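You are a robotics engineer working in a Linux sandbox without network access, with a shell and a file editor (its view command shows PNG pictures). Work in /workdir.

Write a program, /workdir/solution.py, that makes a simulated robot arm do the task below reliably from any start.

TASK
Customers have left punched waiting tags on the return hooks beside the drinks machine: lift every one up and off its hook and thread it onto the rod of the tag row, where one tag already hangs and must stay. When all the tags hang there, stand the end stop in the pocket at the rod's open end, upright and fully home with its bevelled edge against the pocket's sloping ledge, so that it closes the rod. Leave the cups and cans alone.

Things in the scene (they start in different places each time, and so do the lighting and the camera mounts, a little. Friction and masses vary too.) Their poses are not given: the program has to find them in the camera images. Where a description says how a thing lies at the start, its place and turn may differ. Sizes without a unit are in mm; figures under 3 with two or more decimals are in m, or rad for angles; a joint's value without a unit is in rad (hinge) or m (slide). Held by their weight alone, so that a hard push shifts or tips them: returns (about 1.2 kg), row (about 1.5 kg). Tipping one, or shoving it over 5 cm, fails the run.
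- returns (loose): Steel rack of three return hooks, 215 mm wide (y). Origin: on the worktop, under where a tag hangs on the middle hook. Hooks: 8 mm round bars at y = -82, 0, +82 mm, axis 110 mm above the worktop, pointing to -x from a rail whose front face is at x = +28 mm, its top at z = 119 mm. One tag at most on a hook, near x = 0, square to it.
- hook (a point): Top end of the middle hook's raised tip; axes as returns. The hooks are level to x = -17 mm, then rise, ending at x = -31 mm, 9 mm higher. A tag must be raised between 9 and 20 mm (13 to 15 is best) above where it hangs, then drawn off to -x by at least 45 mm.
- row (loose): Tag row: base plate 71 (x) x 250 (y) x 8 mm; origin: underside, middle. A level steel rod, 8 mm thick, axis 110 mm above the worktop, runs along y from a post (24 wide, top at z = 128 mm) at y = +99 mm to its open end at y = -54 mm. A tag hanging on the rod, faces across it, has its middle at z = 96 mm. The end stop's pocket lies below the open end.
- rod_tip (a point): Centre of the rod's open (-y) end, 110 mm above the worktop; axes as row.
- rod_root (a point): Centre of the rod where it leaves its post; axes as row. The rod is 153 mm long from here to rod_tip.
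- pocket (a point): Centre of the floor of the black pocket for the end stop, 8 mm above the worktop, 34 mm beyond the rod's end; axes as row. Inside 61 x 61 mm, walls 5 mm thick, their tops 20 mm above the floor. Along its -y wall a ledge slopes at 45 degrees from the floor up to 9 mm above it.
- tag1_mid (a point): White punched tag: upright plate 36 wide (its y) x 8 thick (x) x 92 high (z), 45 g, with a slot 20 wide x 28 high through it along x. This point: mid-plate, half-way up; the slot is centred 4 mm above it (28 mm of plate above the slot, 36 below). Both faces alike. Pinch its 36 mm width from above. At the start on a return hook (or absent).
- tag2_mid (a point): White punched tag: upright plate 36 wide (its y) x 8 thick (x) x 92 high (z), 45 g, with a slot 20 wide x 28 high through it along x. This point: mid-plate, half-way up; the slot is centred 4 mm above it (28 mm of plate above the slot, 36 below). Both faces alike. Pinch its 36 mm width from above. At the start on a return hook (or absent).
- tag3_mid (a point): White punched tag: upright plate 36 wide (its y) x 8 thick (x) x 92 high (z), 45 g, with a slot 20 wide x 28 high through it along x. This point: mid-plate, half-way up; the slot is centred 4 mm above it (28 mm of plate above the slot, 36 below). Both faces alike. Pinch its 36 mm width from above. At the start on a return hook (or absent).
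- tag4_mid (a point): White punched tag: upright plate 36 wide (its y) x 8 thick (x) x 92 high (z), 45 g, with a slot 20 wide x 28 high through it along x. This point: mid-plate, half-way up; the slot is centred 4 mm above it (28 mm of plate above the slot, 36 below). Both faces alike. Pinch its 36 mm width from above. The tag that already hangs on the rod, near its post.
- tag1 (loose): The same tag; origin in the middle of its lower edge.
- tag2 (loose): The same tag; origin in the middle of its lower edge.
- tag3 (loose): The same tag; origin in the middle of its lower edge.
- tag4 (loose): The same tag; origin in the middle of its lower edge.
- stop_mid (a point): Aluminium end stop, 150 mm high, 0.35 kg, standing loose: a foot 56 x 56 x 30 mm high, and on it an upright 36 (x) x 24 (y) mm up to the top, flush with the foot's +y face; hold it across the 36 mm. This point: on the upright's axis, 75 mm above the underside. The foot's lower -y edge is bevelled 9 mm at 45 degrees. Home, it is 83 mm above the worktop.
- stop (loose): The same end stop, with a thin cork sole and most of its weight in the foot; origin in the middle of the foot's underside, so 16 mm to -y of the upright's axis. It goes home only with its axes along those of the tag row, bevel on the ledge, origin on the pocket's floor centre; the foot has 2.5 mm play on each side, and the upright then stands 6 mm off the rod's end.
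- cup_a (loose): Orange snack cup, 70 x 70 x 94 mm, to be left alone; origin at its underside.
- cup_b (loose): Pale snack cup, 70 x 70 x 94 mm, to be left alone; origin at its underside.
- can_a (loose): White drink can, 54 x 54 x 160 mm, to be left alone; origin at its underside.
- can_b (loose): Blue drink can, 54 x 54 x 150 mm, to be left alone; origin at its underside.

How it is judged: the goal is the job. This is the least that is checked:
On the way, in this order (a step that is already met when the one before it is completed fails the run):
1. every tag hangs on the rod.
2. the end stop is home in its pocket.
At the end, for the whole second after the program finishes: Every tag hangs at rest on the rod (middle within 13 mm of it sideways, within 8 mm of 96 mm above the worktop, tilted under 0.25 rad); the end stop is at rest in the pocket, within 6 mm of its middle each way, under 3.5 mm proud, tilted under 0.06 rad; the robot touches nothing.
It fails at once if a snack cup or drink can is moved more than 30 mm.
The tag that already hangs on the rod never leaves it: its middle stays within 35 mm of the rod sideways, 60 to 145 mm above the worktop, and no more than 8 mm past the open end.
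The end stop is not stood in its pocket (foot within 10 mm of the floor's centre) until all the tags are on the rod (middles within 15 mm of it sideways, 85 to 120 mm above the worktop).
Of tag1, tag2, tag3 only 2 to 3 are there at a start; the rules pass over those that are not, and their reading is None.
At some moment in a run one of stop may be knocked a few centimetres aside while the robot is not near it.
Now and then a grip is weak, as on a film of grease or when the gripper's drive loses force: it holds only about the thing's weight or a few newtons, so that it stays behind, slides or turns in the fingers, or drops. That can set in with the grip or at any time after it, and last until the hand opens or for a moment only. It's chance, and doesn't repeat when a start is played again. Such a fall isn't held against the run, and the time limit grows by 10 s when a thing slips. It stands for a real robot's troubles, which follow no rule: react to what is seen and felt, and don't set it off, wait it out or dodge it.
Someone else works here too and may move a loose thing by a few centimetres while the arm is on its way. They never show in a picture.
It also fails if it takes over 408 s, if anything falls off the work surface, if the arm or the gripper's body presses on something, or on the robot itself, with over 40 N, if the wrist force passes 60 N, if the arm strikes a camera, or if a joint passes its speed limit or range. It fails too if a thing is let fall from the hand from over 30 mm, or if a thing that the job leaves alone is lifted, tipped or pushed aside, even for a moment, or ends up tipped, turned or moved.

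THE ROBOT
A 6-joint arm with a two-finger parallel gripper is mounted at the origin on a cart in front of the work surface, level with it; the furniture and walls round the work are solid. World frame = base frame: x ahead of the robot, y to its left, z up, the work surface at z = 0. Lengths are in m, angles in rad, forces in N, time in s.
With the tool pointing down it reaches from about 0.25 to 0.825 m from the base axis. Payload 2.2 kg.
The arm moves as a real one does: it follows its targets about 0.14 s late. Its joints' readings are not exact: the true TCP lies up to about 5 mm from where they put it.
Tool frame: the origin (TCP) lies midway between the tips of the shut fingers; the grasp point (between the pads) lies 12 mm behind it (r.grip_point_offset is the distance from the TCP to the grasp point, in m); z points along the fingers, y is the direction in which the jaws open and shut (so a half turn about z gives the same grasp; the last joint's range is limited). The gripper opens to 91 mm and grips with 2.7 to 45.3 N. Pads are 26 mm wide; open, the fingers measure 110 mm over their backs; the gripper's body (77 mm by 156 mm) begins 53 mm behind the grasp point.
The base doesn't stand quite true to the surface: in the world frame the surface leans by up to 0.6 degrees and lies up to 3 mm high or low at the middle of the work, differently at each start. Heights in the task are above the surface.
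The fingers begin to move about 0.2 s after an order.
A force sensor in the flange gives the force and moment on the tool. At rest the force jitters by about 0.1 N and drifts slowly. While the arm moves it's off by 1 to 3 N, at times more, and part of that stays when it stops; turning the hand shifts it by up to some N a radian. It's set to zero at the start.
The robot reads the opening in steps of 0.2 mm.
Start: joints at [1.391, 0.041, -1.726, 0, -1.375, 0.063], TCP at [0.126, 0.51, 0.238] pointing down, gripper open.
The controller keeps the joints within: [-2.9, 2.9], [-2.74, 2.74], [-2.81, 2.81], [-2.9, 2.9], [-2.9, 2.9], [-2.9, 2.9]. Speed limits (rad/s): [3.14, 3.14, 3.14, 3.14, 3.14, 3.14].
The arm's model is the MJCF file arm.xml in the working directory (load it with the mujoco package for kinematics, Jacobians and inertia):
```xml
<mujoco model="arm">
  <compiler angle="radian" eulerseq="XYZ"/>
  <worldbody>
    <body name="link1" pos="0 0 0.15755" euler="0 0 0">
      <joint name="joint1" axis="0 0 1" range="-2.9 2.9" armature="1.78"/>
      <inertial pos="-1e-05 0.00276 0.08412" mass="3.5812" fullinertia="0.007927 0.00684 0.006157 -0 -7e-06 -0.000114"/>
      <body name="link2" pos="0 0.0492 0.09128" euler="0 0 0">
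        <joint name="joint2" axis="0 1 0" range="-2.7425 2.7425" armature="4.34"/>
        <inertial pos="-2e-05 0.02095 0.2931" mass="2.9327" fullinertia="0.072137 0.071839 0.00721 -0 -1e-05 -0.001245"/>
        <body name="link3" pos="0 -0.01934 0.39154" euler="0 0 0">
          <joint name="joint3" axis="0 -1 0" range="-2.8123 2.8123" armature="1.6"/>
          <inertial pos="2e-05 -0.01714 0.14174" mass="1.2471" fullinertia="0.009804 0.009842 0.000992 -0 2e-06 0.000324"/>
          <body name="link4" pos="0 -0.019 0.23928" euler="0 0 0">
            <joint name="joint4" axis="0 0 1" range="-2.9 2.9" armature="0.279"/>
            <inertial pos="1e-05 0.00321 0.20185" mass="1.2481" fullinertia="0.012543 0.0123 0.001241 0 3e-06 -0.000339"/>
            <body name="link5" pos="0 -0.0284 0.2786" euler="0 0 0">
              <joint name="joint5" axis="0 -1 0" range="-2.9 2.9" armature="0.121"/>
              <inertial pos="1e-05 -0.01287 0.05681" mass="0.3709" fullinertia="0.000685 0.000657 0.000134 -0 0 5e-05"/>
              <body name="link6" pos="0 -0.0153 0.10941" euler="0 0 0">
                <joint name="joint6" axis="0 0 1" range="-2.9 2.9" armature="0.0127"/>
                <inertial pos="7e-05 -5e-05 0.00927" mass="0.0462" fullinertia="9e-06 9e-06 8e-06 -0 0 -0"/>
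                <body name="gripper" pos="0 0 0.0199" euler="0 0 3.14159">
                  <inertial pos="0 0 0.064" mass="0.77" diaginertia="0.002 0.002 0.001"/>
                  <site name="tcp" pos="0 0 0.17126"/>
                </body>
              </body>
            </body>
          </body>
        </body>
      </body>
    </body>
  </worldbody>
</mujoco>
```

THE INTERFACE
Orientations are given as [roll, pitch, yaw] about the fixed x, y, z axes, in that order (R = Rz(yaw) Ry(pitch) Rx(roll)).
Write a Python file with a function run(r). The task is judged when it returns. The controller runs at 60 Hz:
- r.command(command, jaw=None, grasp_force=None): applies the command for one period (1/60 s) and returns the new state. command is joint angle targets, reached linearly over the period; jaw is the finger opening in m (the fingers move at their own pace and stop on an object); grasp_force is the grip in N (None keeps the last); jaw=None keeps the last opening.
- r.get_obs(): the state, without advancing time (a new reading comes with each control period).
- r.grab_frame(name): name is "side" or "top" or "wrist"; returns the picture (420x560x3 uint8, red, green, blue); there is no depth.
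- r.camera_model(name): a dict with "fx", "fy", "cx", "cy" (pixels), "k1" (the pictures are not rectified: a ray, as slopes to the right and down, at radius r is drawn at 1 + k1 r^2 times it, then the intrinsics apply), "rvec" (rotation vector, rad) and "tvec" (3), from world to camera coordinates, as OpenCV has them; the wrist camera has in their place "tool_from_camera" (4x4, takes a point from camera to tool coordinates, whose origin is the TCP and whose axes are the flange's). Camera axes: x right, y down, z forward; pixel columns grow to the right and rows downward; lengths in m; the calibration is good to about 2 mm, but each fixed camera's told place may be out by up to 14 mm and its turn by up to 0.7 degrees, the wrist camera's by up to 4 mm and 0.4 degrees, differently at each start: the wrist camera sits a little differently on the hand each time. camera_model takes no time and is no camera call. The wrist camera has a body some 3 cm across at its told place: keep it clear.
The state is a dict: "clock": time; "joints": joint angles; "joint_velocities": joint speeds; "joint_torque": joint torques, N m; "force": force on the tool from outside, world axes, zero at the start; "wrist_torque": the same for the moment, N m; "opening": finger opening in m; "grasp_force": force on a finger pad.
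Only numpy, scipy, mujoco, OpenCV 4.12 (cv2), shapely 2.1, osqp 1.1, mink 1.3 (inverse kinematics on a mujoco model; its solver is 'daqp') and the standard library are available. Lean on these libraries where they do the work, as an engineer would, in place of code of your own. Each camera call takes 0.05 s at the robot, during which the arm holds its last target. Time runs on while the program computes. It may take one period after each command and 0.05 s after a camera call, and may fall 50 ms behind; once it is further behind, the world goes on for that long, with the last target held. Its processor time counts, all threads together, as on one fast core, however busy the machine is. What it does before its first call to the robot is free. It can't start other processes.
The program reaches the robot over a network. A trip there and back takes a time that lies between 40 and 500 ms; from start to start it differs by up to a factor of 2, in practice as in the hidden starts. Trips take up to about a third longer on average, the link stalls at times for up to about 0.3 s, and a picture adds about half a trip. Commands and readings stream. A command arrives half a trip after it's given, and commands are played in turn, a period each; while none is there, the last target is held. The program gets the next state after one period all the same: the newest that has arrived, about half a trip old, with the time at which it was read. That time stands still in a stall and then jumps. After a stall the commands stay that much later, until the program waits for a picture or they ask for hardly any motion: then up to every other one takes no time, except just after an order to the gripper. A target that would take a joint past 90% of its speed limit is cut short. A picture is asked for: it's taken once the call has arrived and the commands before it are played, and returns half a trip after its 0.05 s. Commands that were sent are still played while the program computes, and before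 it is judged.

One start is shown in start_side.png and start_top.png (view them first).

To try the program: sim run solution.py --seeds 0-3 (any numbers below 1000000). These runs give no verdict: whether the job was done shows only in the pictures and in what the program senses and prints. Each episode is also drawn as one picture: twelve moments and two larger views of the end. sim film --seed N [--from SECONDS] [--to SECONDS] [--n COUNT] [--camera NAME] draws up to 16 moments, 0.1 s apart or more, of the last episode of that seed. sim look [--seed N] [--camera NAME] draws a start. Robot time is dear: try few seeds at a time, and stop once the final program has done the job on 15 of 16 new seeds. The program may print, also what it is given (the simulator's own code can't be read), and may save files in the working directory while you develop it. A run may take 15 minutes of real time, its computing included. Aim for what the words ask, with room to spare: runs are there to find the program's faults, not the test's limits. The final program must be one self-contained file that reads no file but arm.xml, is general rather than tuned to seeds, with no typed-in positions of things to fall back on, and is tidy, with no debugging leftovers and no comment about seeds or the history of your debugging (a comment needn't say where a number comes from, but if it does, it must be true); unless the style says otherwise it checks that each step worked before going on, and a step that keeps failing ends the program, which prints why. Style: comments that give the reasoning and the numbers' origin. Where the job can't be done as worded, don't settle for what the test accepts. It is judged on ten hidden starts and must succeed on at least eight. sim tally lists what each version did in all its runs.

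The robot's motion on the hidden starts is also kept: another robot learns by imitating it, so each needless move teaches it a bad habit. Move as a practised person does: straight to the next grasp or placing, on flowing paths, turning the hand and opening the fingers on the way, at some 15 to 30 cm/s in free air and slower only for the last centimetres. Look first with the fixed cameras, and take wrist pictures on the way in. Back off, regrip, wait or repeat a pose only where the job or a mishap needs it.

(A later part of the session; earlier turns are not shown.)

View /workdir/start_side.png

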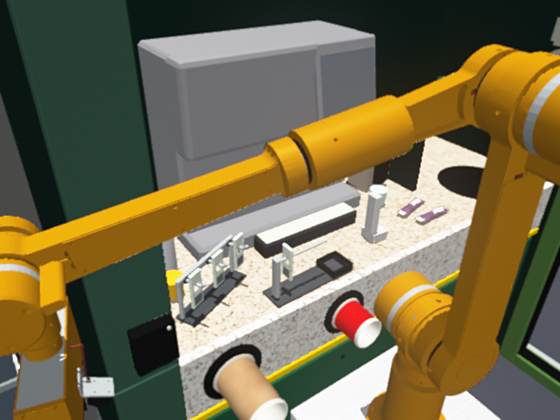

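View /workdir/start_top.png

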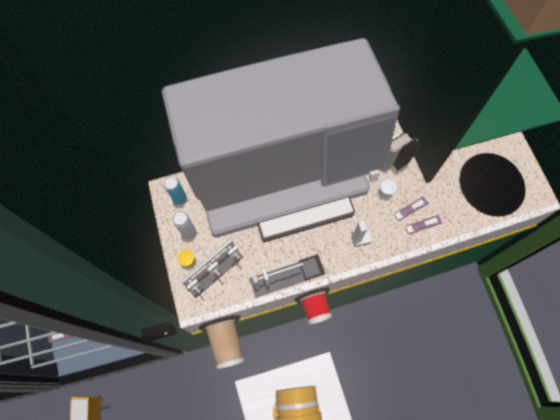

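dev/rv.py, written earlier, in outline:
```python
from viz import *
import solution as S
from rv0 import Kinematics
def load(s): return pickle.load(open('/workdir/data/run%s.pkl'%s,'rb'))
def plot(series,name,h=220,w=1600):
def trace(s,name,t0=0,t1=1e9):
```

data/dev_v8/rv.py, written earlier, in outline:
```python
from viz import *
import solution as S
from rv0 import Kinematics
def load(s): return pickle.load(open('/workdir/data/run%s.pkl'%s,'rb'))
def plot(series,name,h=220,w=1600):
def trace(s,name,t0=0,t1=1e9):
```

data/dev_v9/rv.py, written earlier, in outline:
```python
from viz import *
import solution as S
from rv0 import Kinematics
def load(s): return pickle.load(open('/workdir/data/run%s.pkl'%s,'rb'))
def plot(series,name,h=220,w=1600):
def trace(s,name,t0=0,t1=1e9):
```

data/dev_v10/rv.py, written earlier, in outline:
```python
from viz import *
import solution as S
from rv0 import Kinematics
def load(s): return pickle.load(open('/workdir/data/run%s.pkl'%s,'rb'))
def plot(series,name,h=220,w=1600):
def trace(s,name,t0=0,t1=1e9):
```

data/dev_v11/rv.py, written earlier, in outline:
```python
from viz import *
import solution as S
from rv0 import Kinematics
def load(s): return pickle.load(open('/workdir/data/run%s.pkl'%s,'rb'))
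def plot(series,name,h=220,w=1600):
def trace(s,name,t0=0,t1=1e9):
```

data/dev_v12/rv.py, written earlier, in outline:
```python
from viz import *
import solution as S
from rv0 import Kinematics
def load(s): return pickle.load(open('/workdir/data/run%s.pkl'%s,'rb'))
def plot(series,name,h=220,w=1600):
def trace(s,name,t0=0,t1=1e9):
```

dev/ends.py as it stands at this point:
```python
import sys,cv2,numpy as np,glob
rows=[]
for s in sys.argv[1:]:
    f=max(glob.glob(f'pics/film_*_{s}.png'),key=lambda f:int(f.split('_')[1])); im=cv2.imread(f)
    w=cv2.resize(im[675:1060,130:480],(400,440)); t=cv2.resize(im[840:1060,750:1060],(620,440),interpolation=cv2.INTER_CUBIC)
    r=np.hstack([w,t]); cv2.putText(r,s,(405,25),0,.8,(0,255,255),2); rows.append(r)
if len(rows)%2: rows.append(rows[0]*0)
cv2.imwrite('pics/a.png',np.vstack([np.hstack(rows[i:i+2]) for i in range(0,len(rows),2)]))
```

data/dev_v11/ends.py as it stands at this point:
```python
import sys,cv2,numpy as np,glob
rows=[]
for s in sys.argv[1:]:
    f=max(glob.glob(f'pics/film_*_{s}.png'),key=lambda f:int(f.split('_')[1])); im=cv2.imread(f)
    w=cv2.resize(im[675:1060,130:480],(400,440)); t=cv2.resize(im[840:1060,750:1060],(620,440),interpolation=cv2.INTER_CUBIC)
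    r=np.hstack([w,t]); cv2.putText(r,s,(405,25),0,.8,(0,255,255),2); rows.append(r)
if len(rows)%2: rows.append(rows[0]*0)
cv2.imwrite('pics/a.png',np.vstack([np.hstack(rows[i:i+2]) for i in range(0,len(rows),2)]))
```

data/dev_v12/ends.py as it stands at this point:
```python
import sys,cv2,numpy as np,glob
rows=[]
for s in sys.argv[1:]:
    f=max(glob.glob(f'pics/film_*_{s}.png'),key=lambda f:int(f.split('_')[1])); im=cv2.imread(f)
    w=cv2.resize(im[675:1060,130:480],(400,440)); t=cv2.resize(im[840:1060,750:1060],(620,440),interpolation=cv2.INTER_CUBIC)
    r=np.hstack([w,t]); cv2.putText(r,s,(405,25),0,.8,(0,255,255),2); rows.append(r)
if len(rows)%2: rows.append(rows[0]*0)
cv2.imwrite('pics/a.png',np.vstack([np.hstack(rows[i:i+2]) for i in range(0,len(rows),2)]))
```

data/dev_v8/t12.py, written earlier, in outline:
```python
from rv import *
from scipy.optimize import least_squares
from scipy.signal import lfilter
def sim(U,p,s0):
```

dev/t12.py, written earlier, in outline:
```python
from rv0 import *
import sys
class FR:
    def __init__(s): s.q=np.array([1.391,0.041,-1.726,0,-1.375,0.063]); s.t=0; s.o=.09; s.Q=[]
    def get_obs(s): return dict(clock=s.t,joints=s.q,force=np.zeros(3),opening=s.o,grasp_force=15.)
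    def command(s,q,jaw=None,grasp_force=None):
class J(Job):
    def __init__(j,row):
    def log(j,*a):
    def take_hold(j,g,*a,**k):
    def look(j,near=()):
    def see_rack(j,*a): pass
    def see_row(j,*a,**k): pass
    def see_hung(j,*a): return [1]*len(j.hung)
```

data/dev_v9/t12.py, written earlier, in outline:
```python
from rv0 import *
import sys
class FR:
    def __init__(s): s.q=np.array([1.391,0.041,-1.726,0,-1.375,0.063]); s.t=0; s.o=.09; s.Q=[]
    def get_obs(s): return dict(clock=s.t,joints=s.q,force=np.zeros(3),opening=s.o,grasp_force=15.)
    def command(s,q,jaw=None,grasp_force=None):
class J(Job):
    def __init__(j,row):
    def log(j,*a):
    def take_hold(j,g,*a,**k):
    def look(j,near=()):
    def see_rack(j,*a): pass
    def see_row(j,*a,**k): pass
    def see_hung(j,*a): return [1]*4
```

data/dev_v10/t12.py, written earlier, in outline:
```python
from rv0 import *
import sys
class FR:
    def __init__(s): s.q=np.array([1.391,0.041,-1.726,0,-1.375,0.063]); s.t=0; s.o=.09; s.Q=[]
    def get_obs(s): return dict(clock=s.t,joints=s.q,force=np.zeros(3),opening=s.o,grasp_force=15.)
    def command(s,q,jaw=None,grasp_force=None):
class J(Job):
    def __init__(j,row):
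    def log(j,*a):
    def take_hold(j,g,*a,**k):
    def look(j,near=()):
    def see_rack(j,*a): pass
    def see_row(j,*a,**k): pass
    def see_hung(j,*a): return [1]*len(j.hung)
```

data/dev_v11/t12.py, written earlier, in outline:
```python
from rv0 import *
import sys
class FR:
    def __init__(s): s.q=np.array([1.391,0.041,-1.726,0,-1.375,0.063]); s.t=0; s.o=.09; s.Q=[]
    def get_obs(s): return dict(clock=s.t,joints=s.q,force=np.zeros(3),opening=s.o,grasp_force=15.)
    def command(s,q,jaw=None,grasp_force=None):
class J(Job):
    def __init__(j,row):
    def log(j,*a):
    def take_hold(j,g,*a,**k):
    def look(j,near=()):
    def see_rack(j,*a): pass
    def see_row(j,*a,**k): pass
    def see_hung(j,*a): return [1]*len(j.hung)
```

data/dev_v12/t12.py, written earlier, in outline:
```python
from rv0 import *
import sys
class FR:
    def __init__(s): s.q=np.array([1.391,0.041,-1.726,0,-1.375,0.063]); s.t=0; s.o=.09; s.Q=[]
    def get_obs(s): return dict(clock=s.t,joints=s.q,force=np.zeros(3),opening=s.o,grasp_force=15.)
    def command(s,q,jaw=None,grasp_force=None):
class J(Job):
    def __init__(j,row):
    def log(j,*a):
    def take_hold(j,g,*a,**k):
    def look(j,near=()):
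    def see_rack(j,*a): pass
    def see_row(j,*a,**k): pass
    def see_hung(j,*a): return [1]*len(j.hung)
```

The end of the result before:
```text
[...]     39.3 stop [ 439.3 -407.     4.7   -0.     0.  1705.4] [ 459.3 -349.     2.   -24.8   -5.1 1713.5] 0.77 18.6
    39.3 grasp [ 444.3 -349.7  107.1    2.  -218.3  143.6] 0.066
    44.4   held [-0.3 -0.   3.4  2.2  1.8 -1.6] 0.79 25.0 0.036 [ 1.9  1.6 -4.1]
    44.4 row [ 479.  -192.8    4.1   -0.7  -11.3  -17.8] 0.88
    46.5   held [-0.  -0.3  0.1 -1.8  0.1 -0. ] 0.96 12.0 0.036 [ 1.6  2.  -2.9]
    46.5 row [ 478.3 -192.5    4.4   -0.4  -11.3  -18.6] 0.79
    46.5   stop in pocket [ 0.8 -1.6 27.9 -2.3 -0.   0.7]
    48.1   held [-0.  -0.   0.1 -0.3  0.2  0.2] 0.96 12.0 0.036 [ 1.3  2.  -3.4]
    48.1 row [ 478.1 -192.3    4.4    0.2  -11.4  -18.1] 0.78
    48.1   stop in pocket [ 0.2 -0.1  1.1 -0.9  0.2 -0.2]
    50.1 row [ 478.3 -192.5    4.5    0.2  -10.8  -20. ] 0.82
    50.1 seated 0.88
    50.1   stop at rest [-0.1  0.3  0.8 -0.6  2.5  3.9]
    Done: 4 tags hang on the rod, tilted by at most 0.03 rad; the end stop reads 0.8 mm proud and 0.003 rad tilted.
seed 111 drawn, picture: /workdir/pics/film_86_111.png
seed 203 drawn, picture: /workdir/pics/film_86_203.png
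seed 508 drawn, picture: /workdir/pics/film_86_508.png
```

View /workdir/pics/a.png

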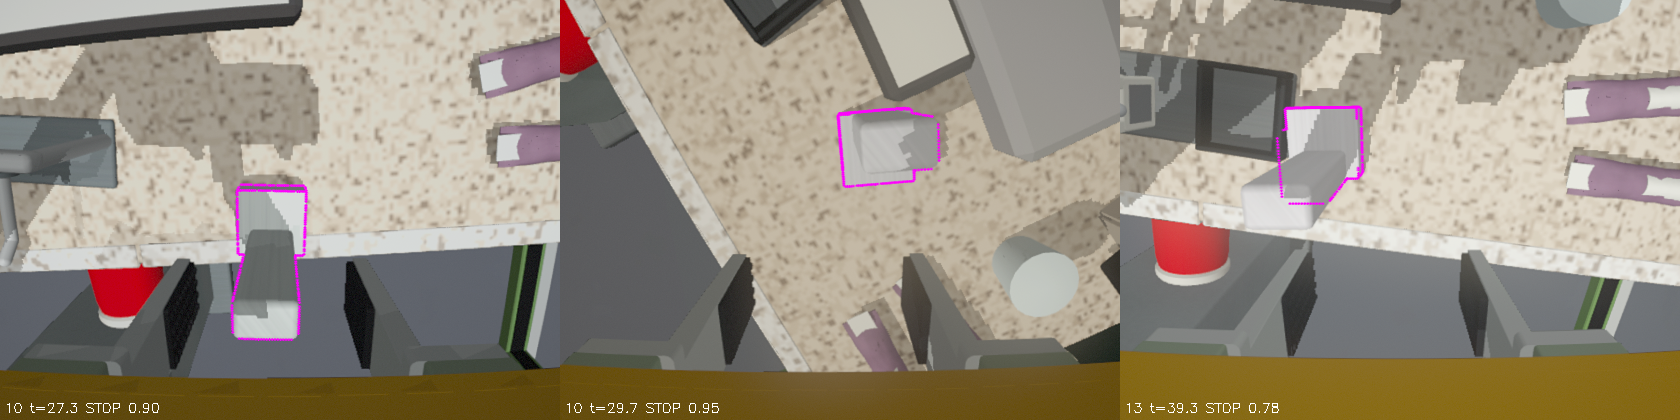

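```bash
cd /workdir/dev && cat > t51.py <<'E'
from rv import *
import glob,os
def things(l): return [Thing(getattr(S,a),b) for a,b in l]
for f in sorted(glob.glob('../data/r_*.pkl'),key=os.path.getmtime)[8:]:
    log,pics,fits=pickle.load(open(f,'rb')); I=[x[0] for x in fits if x[2]=='STOP' and pics[x[0]][0]=='wrist']
    if not I: continue
    i=min(I); p=pics[i]; xs=[y for y in fits if y[0]==i and y[2]=='STOP']; x=max(xs,key=lambda y:y[5][0]); v=View(p[1],p[2],x[1],350); o=things(x[4])
    F=[]; st=S.settle
    def rec(*a,**k): F.append(st(*a,**k)); return F[-1]
    S.settle=rec; b=S.find_stop(v,level(x[3])@shift(.02,.02),o,.1); S.settle=st
    w=best_of([g for g in F if angle_between(g.pose,b.pose)>.5 or distance(g.pose,b.pose)>.015])
    print(f[10:17],'%.2f %.1f | %.2f %.1f'%(*b[1:],*w[1:]), round(angle_between(w.pose,b.pose),2))
E
python t51.py
```

```text
0.22936 0.96 18.7 | 0.77 6.1 1.57
0.22391 0.81 16.6 | 0.67 6.4 1.57
0.21676 0.97 20.1 | 0.76 10.0 3.14
0.23109 0.90 19.9 | 0.57 5.3 3.13
0.24421 0.99 21.1 | 0.73 9.0 3.13
0.22936 0.94 18.2 | 0.77 6.2 1.57
0.22573 0.90 22.0 | 0.74 10.9 3.14
0.21658 0.96 22.2 | 0.83 8.5 1.57
0.23704 0.90 23.7 | 0.73 10.6 3.14
0.24609 0.85 17.5 | 0.78 9.4 1.57
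0.22122 0.98 22.6 | 0.85 11.4 3.14
0.21319 0.83 13.4 | 0.59 4.6 1.57
0.21319 0.84 13.3 | 0.60 4.9 1.57
0.22301 0.91 15.8 | 0.72 8.0 1.57
0.23278 0.86 16.7 | 0.45 1.2 2.94
0.24842 0.95 21.2 | 0.51 4.5 3.14
0.23868 0.77 15.2 | 0.76 8.0 1.57
0.21781 0.83 18.5 | 0.75 8.7 3.14
0.20748 0.85 24.0 | 0.74 8.2 1.57
0.23593 0.91 16.4 | 0.66 6.5 1.57
0.22301 0.95 18.5 | 0.54 3.7 3.13
0.23593 0.91 16.9 | 0.73 6.0 1.57
0.22128 0.85 20.1 | 0.79 10.5 3.13
0.23855 0.90 30.2 | 0.59 7.0 3.13
0.22936 0.95 19.2 | 0.71 5.6 1.57
0.23868 0.77 18.6 | 0.77 9.4 1.57
```

```bash
cd /workdir && awk 'length>104' solution.py; md5sum solution.py | tee data/final.md5; sim run solution.py --seeds 600-603 2>&1 | tee -a data/final4.txt; python dev/ends.py 600 601 602 603
```

View /workdir/pics/a.png

```text
6d82d3ce57f78f304963311dfdc5c44d  solution.py
seed 600: ran (50.33 s, 1.63 s of it while the program computed)
  peaks (forces smoothed over 0.04 s; joint_speed as a share of its limit): {'wrist_N': 4.81, 'joint_speed': 0.7}
  printed:
    Done: 4 tags hang on the rod, tilted by at most 0.01 rad; the end stop reads -0.4 mm proud and 0.014 rad tilted.
seed 601: ran (56.69 s, 1.49 s of it while the program computed)
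  peaks (forces smoothed over 0.04 s; joint_speed as a share of its limit): {'wrist_N': 8.74, 'joint_speed': 0.73}; upsets: ['stop knocked at 8.9 s']
  printed:
    While trying to move a tag to the rod: the grip was weak
    Done: 4 tags hang on the rod, tilted by at most 0.02 rad; the end stop reads 1.3 mm proud and 0.013 rad tilted.
seed 602: ran (38.33 s, 0.88 s of it while the program computed)
  peaks (forces smoothed over 0.04 s; joint_speed as a share of its limit): {'wrist_N': 7.62, 'joint_speed': 0.71}
  printed:
    Done: 3 tags hang on the rod, tilted by at most 0.08 rad; the end stop reads 0.5 mm proud and 0.019 rad tilted.
seed 603: ran (41.24 s, 1.0 s of it while the program computed)
  peaks (forces smoothed over 0.04 s; joint_speed as a share of its limit): {'wrist_N': 5.25, 'joint_speed': 0.71}
  printed:
    Done: 3 tags hang on the rod, tilted by at most 0.05 rad; the end stop reads -0.0 mm proud and 0.009 rad tilted.
seed 600 drawn, picture: /workdir/pics/film_90_600.png
seed 601 drawn, picture: /workdir/pics/film_90_601.png
seed 602 drawn, picture: /workdir/pics/film_90_602.png
seed 603 drawn, picture: /workdir/pics/film_90_603.png
4 run
```

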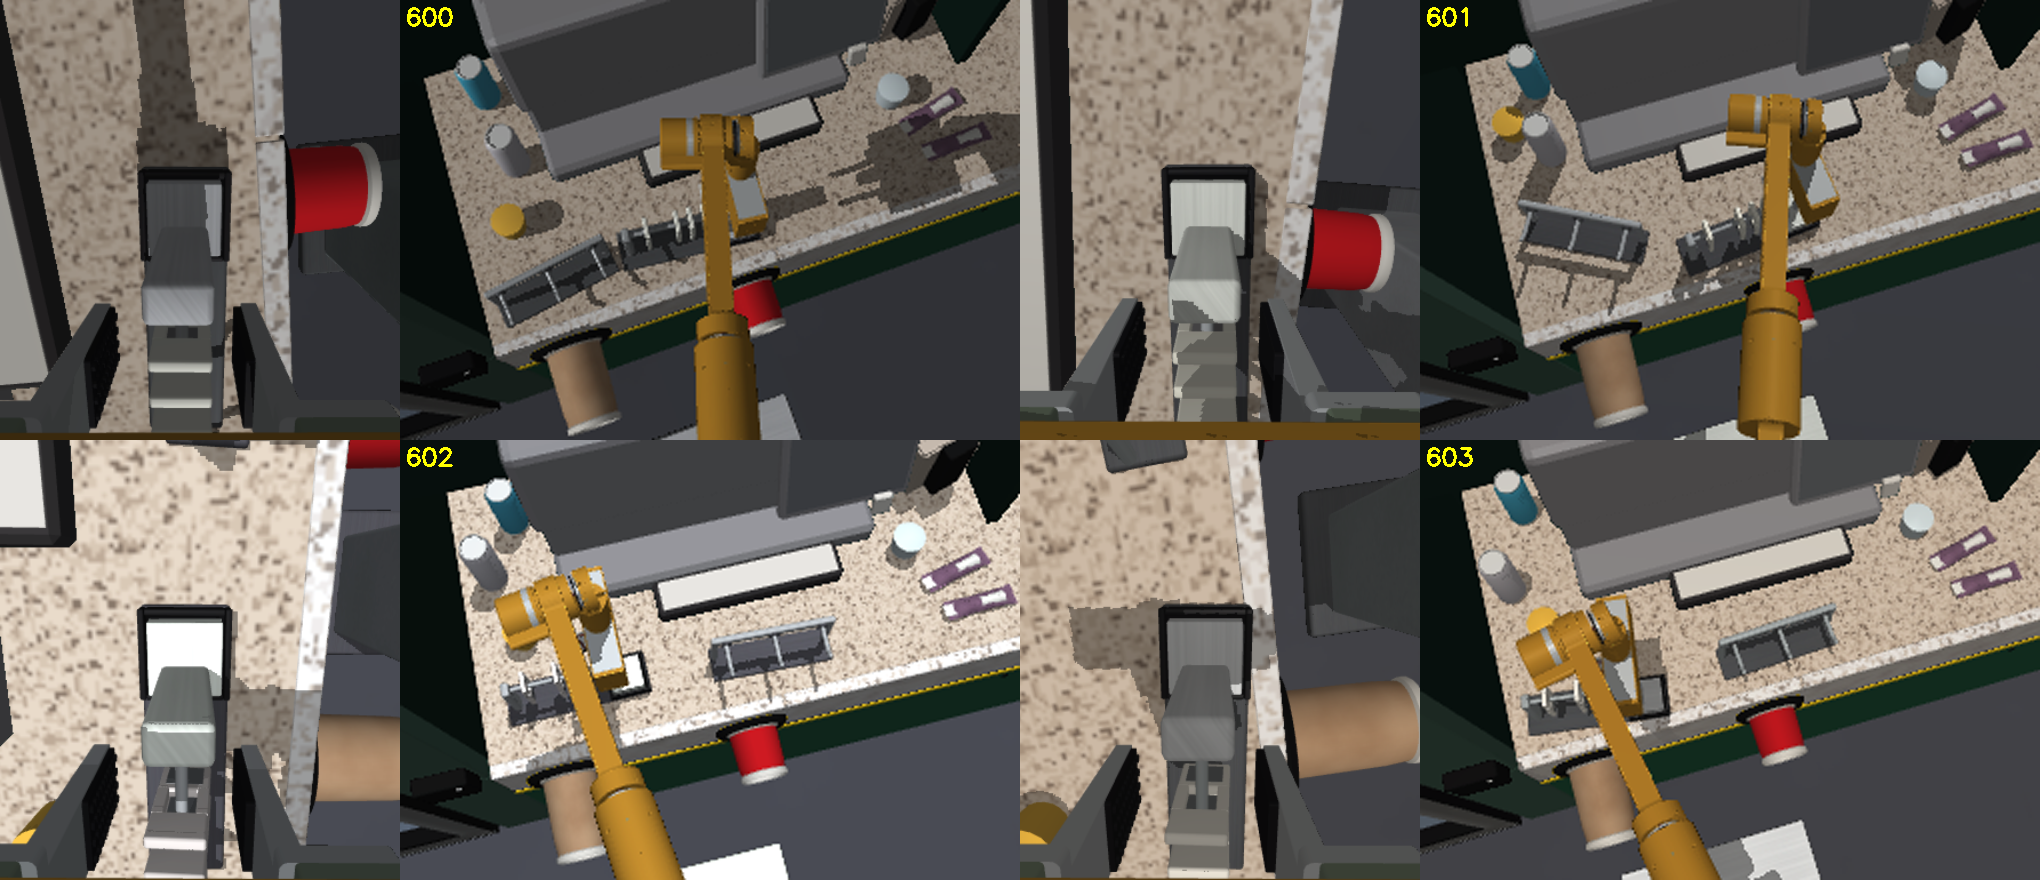

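```bash
cd /workdir && sim run solution.py --seeds 604-607 2>&1 | tee -a data/final4.txt; python dev/ends.py 604 605 606 607
```

View /workdir/pics/a.png

```text
seed 604: ran (39.23 s, 1.05 s of it while the program computed)
  peaks (forces smoothed over 0.04 s; joint_speed as a share of its limit): {'wrist_N': 7.66, 'joint_speed': 0.65}; upsets: ['stop was moved 19 mm at 27.4 s']
  printed:
    Done: 3 tags hang on the rod, tilted by at most 0.01 rad; the end stop reads 0.5 mm proud and 0.005 rad tilted.
seed 605: ran (40.24 s, 1.23 s of it while the program computed)
  peaks (forces smoothed over 0.04 s; joint_speed as a share of its limit): {'wrist_N': 4.43, 'joint_speed': 0.68}
  printed:
    Done: 3 tags hang on the rod, tilted by at most 0.02 rad; the end stop reads -0.1 mm proud and 0.018 rad tilted.
seed 606: ran (39.08 s, 1.15 s of it while the program computed)
  peaks (forces smoothed over 0.04 s; joint_speed as a share of its limit): {'wrist_N': 5.43, 'joint_speed': 0.71}; upsets: ['stop was moved 31 mm at 4.6 s']
  printed:
    Done: 3 tags hang on the rod, tilted by at most 0.01 rad; the end stop reads 0.3 mm proud and 0.015 rad tilted.
seed 607: ran (26.3 s, 0.96 s of it while the program computed)
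  peaks (forces smoothed over 0.04 s; joint_speed as a share of its limit): {'wrist_N': 1.71, 'joint_speed': 0.61}; upsets: ['stop was moved 21 mm at 9.2 s']
  printed:
    Stopped: no room to unhook a tag
seed 604 drawn, picture: /workdir/pics/film_94_604.png
seed 605 drawn, picture: /workdir/pics/film_94_605.png
seed 606 drawn, picture: /workdir/pics/film_94_606.png
seed 607 drawn, picture: /workdir/pics/film_94_607.png
4 run
```

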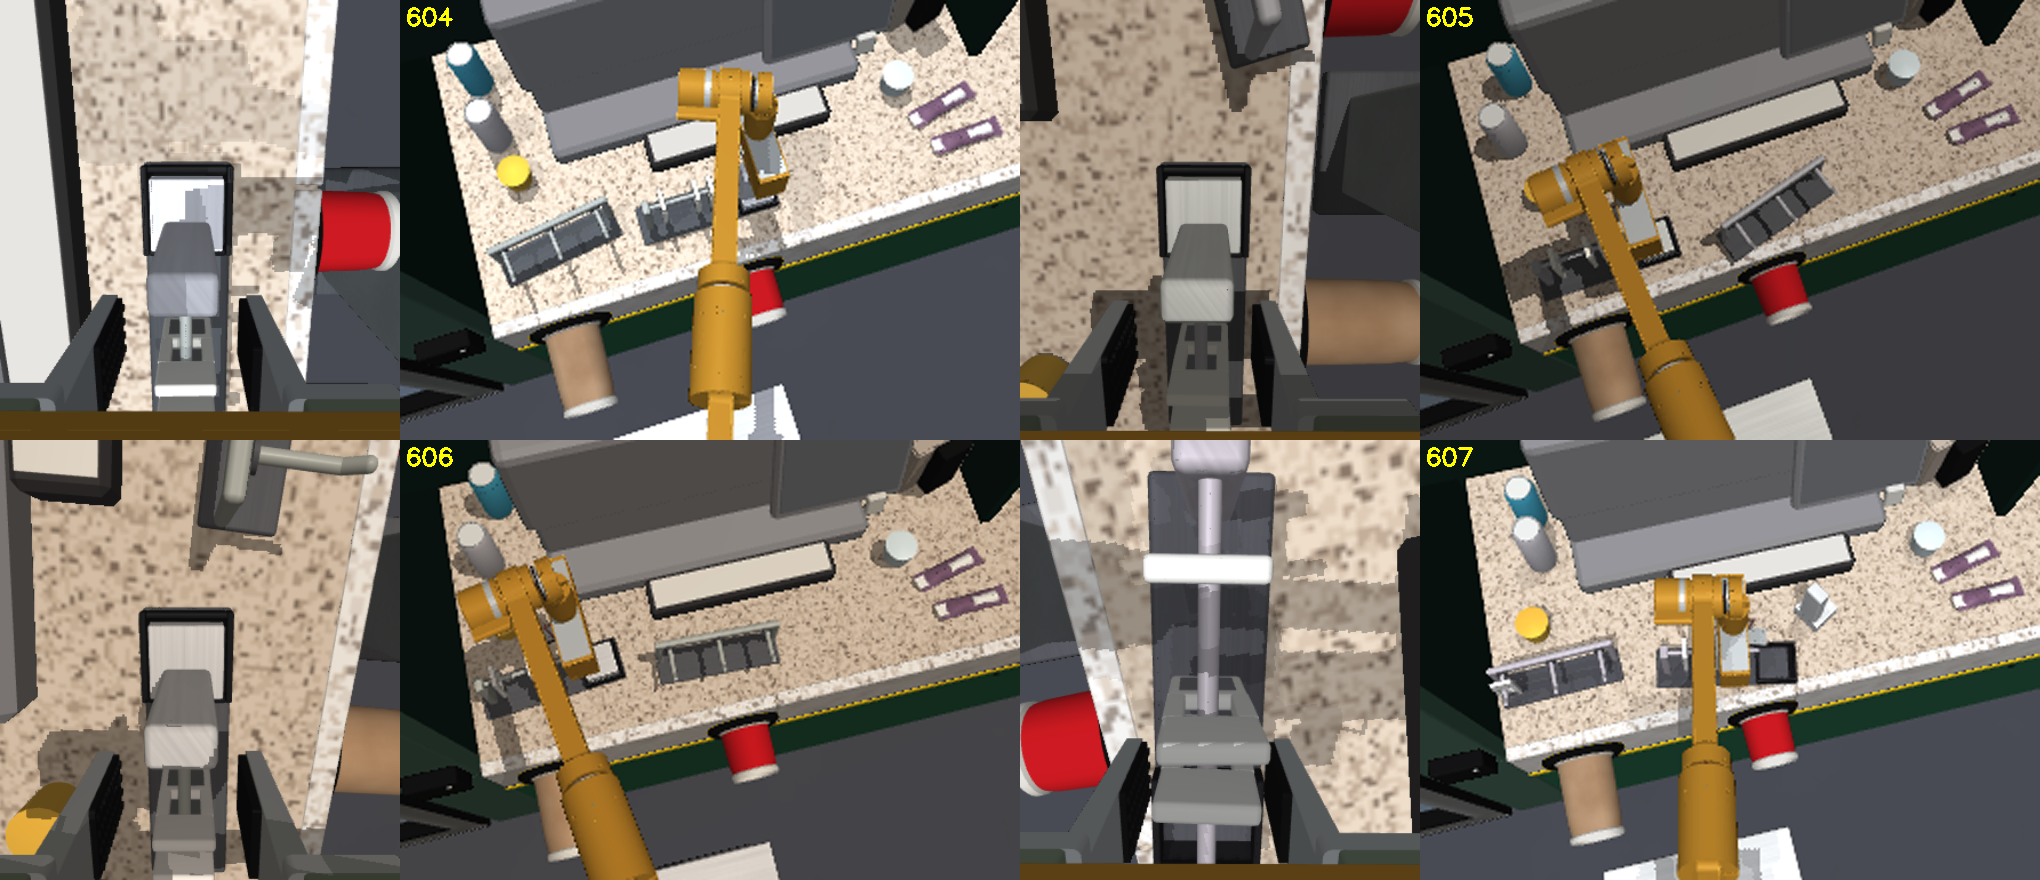

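```bash
cd /workdir && (cat dev/rec.py; cat <<'E'
def _th(j): raise Failure("enough")
def _un(j,h):
    j.travel(j.plan_unhooking(0)[0].hover,TAG_JAW); j.see_rack(*j.look()); raise Failure("enough")
Job.unhook=_un
E
) > dev/inj_607.py; sim run dev/inj_607.py --seeds 607 | tee data/last_607.txt; ln -sf $(awk '/REC/{print $2}' data/last_607.txt) data/run607.pkl; cd dev; python -c "
from rv import *
sheet(607,'../pics/a.png',[3],2,1)"
```

View /workdir/pics/a.png

```text
seed 607: ran (6.52 s, 0.6 s of it while the program computed)
  peaks (forces smoothed over 0.04 s; joint_speed as a share of its limit): {'wrist_N': 0.7, 'joint_speed': 0.22}
  printed:
    5.0 rack [467.1 170.4   6.8   0.8   0.3  21.4] 0.68
    5.0   hook -82 [ -2.8   0.1  -0.1  -1.6   0.2 -13.7] 0.84
    5.0   hook 0 [-2.2 -0.  -0.5 -1.1 -4.5 12. ] 0.77
    5.0   hook 82 [  3.2   0.6   0.6  12.6  -2.8 -25.4] 0.74
    Stopped: enough
    REC /workdir/data/r_0.22727_226057.pkl
seed 607 drawn, picture: /workdir/pics/film_95_607.png
1 run
```

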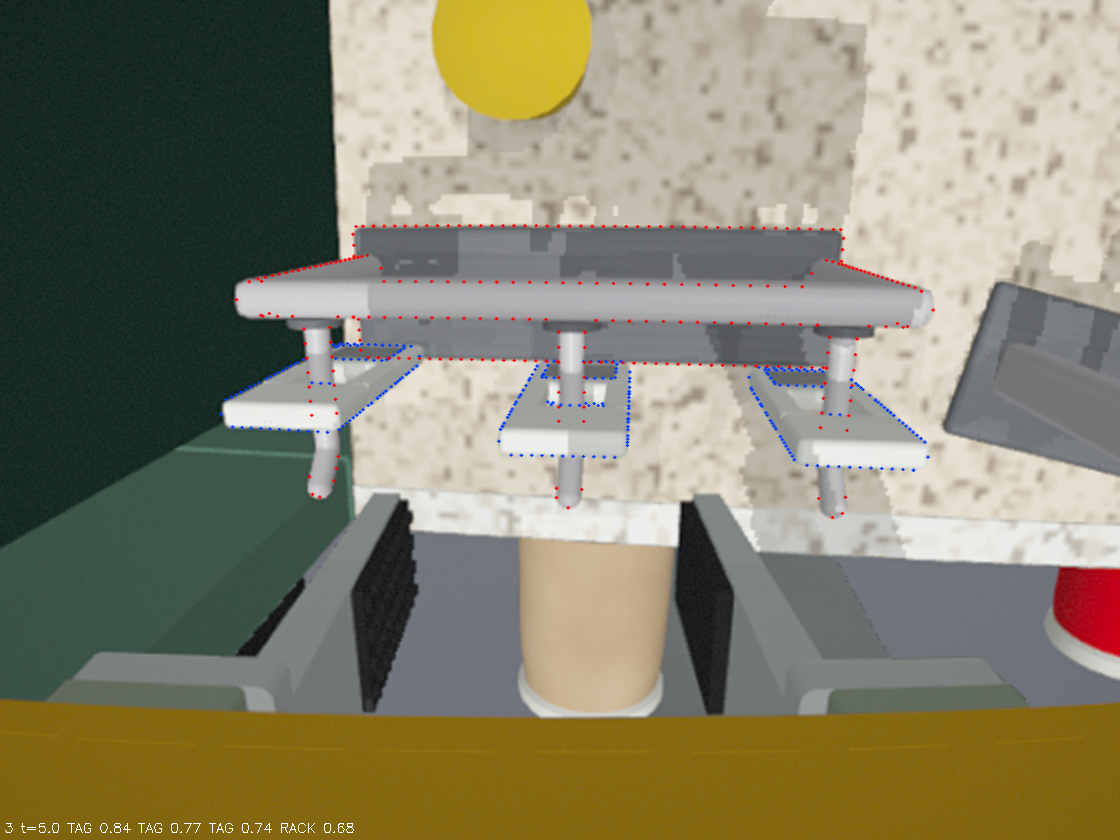

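```bash
cd /workdir/dev && cat > t52.py <<'E'
from t12 import *
D=pickle.load(open('../data/tops.pkl','rb'))
print(np.sort(290-(R[:,2]+82*np.cos(R[:,3]/1000)))[:12].round())
def best(y,yaw,x=467):
    j=J(np.array([0,x,y,yaw,0,430,-200,0,0,450,-400,0.])); j.waiting={82:j.waiting[82]}
    got=[]
    def rm(options,cl,what,least=.001):
        o=[(cl(p),p) for p in options]; got.append(max(o,key=lambda a:a[0])); return got[-1][1]
    S.roomiest,old=rm,S.roomiest; j.plan_unhooking(82); S.roomiest=old
    g,(gr,aw)=got[0]; th=j.rack_things(82); near,at=(v.pose for v in gr.approach)
    return '%.1f roll %.2f jaw %.0f parts %s'%(g*1000,np.hypot(*to_coordinates(at)[4:]),gr.jaw*1000,np.round([1000*j.gap([T],o,th) for T,o in ((gr.hover,gr.jaw),(near,gr.jaw),(at,gr.jaw),*((v.pose,WIDTH) for v in aw))],1))
for yaw in (21,200,-200):
  for d in (50,46,42,40,37.6,35): print(yaw,d,best(290-d-82*np.cos(yaw/1000),yaw))
E
python t52.py
```

```text
[52. 52. 53. 59. 71. 71. 73. 76. 76. 80. 82. 82.]
21 50 6.7 roll 0.40 jaw 80 parts [8.  8.  6.7 8.  8.  8. ]
21 46 2.7 roll 0.40 jaw 80 parts [8.  8.  2.7 6.  7.  8. ]
21 42 -1.3 roll 0.70 jaw 90 parts [ 8.   0.1 -1.3  8.   8.   8. ]
21 40 -2.8 roll 0.70 jaw 90 parts [ 8.   0.1 -2.8  8.   8.   8. ]
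21 37.6 -5.2 roll 0.70 jaw 90 parts [ 8.   0.1 -5.2  8.   8.   8. ]
21 35 -7.8 roll 0.70 jaw 90 parts [ 8.   0.1 -7.8  8.   8.   8. ]
200 50 7.4 roll 0.50 jaw 80 parts [8.  8.  7.4 8.  8.  8. ]
200 46 3.4 roll 0.50 jaw 80 parts [8.  8.  3.4 8.  8.  8. ]
200 42 -0.6 roll 0.50 jaw 80 parts [ 8.   8.  -0.6  4.4  8.   8. ]
200 40 -2.6 roll 0.50 jaw 80 parts [ 8.   8.  -2.6  2.4  8.   8. ]
200 37.6 -5.0 roll 0.50 jaw 80 parts [ 8.  8. -5.  0.  8.  8.]
200 35 -7.6 roll 0.50 jaw 80 parts [ 8.   8.  -7.6 -2.6  7.   8. ]
-200 50 6.4 roll 0.43 jaw 80 parts [8.  8.  6.4 8.  8.  8. ]
-200 46 2.4 roll 0.43 jaw 80 parts [8.  8.  2.4 6.  7.3 8. ]
-200 42 -1.6 roll 0.43 jaw 80 parts [ 8.   8.  -1.6  2.   3.3  8. ]
-200 40 -3.3 roll 0.71 jaw 90 parts [ 8.   0.1 -3.3  8.   8.   8. ]
-200 37.6 -5.7 roll 0.71 jaw 90 parts [ 8.   0.1 -5.7  8.   8.   8. ]
-200 35 -8.3 roll 0.71 jaw 90 parts [ 8.   0.1 -8.3  8.   8.   8. ]
```

```bash
cd /workdir && md5sum -c data/final.md5 && sim run solution.py --seeds 608-611 2>&1 | tee -a data/final4.txt; python dev/ends.py 608 609 610 611
```

View /workdir/pics/a.png

```text
solution.py: OK
seed 608: ran (39.6 s, 0.98 s of it while the program computed)
  peaks (forces smoothed over 0.04 s; joint_speed as a share of its limit): {'wrist_N': 5.84, 'joint_speed': 0.7}; upsets: ['stop was moved 16 mm at 5.1 s']
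  printed:
    Done: 3 tags hang on the rod, tilted by at most 0.04 rad; the end stop reads -1.0 mm proud and 0.013 rad tilted.
seed 609: ran (54.02 s, 1.62 s of it while the program computed)
  peaks (forces smoothed over 0.04 s; joint_speed as a share of its limit): {'wrist_N': 19.28, 'joint_speed': 0.66}; upsets: ['stop was moved 28 mm at 10.3 s']
  printed:
    While trying to stand the end stop in its pocket: the hand met something in its way
    Done: 4 tags hang on the rod, tilted by at most 0.03 rad; the end stop reads 1.7 mm proud and 0.009 rad tilted.
seed 610: ran (44.23 s, 1.01 s of it while the program computed)
  peaks (forces smoothed over 0.04 s; joint_speed as a share of its limit): {'wrist_N': 7.98, 'joint_speed': 0.71}
  printed:
    While trying to move a tag to the rod: the grip was weak
    Done: 3 tags hang on the rod, tilted by at most 0.03 rad; the end stop reads -0.0 mm proud and 0.015 rad tilted.
seed 611: ran (52.6 s, 0.96 s of it while the program computed)
  peaks (forces smoothed over 0.04 s; joint_speed as a share of its limit): {'wrist_N': 4.87, 'joint_speed': 0.73}; upsets: ['stop knocked at 20.2 s']
  printed:
    While trying to move a tag to the rod: the grip was weak
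    Done: 4 tags hang on the rod, tilted by at most 0.03 rad; the end stop reads 0.8 mm proud and 0.002 rad tilted.
seed 608 drawn, picture: /workdir/pics/film_99_608.png
seed 609 drawn, picture: /workdir/pics/film_99_609.png
seed 610 drawn, picture: /workdir/pics/film_99_610.png
seed 611 drawn, picture: /workdir/pics/film_99_611.png
4 run
```

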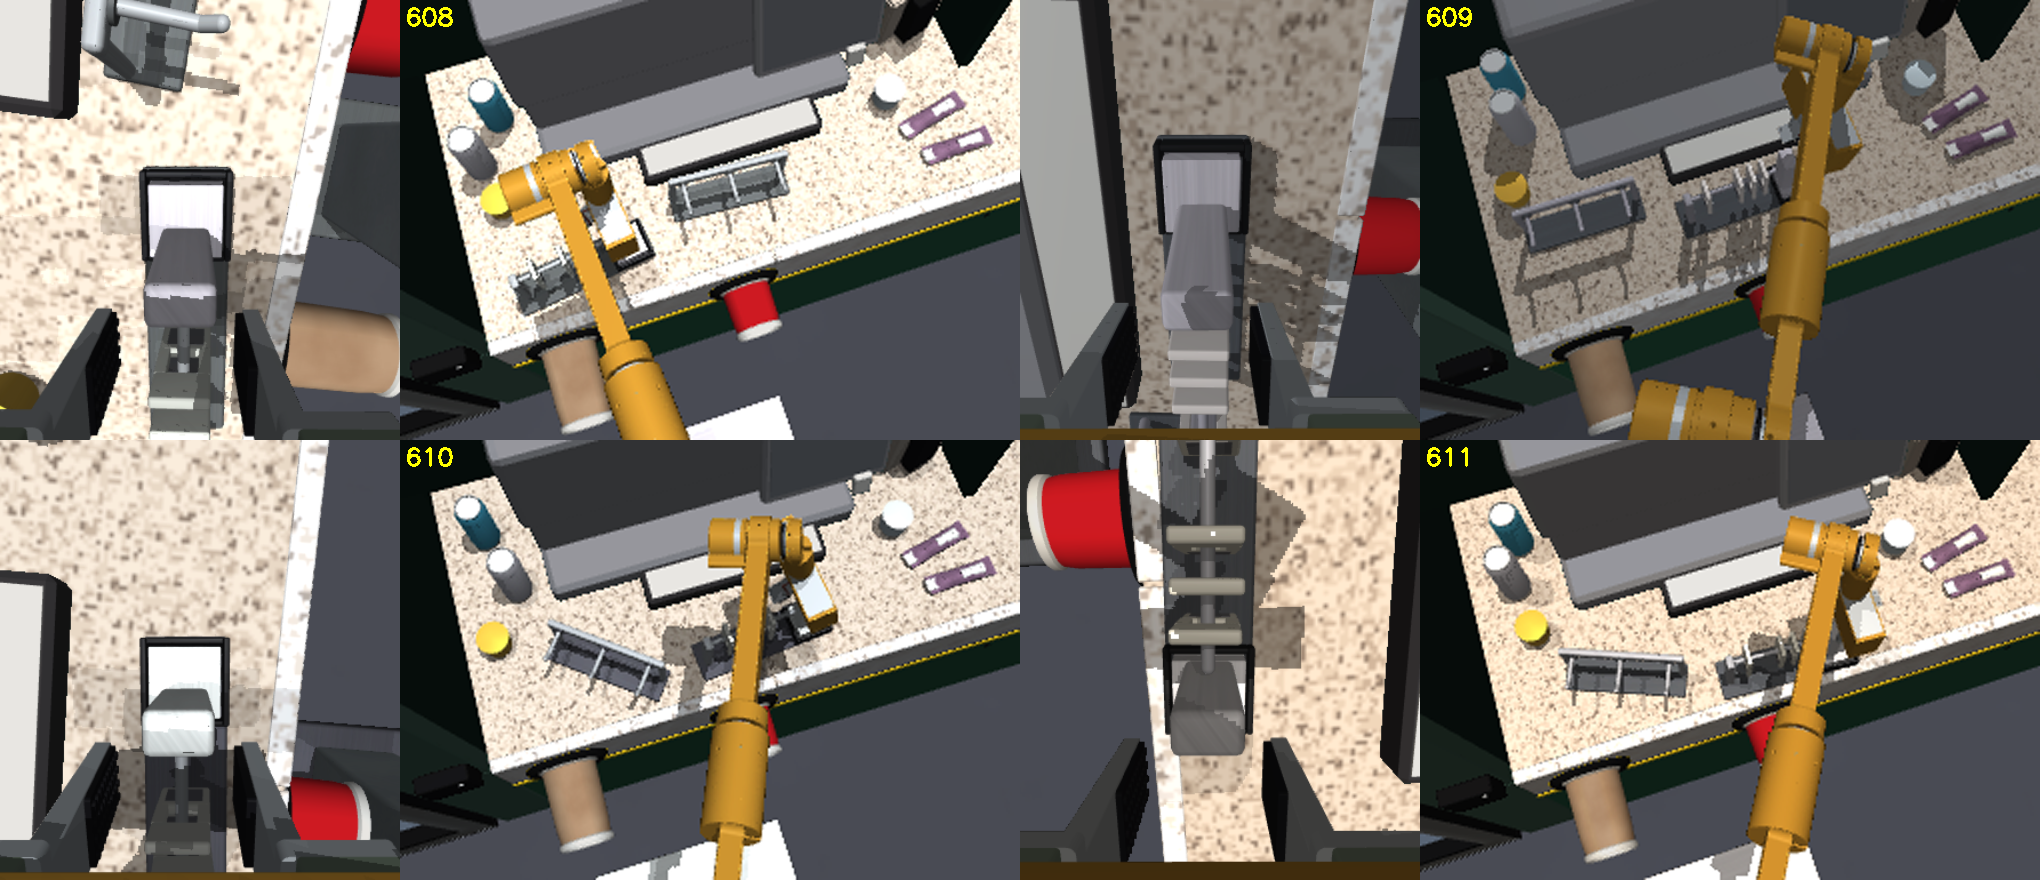

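```bash
cd /workdir && sim film --seed 609 --from 41 --to 53 --n 16 --camera wrist; cp $(ls -t pics/part_*_609.png | head -1) pics/b.png; sim run solution.py --seeds 612-615 2>&1 | tee -a data/final4.txt; python dev/ends.py 612 613 614 615
```

View /workdir/pics/b.png

View /workdir/pics/a.png

```text
picture: /workdir/pics/part_17_609.png
seed 612: ran (45.92 s, 1.0 s of it while the program computed)
  peaks (forces smoothed over 0.04 s; joint_speed as a share of its limit): {'wrist_N': 5.69, 'joint_speed': 0.51}
  printed:
    Done: 4 tags hang on the rod, tilted by at most 0.04 rad; the end stop reads 1.2 mm proud and 0.004 rad tilted.
seed 613: ran (48.03 s, 0.9 s of it while the program computed)
  peaks (forces smoothed over 0.04 s; joint_speed as a share of its limit): {'wrist_N': 4.73, 'joint_speed': 0.42}
  printed:
    Done: 4 tags hang on the rod, tilted by at most 0.04 rad; the end stop reads 0.5 mm proud and 0.001 rad tilted.
seed 614: ran (42.61 s, 1.0 s of it while the program computed)
  peaks (forces smoothed over 0.04 s; joint_speed as a share of its limit): {'wrist_N': 9.44, 'joint_speed': 0.68}
  printed:
    Done: 3 tags hang on the rod, tilted by at most 0.01 rad; the end stop reads 0.8 mm proud and 0.005 rad tilted.
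seed 615: ran (35.39 s, 0.92 s of it while the program computed)
  peaks (forces smoothed over 0.04 s; joint_speed as a share of its limit): {'wrist_N': 5.64, 'joint_speed': 0.71}; upsets: ['stop was moved 25 mm at 8.7 s']
  printed:
    Done: 3 tags hang on the rod, tilted by at most 0.03 rad; the end stop reads 0.4 mm proud and 0.001 rad tilted.
seed 612 drawn, picture: /workdir/pics/film_103_612.png
seed 613 drawn, picture: /workdir/pics/film_103_613.png
seed 614 drawn, picture: /workdir/pics/film_103_614.png
seed 615 drawn, picture: /workdir/pics/film_103_615.png
4 run
```

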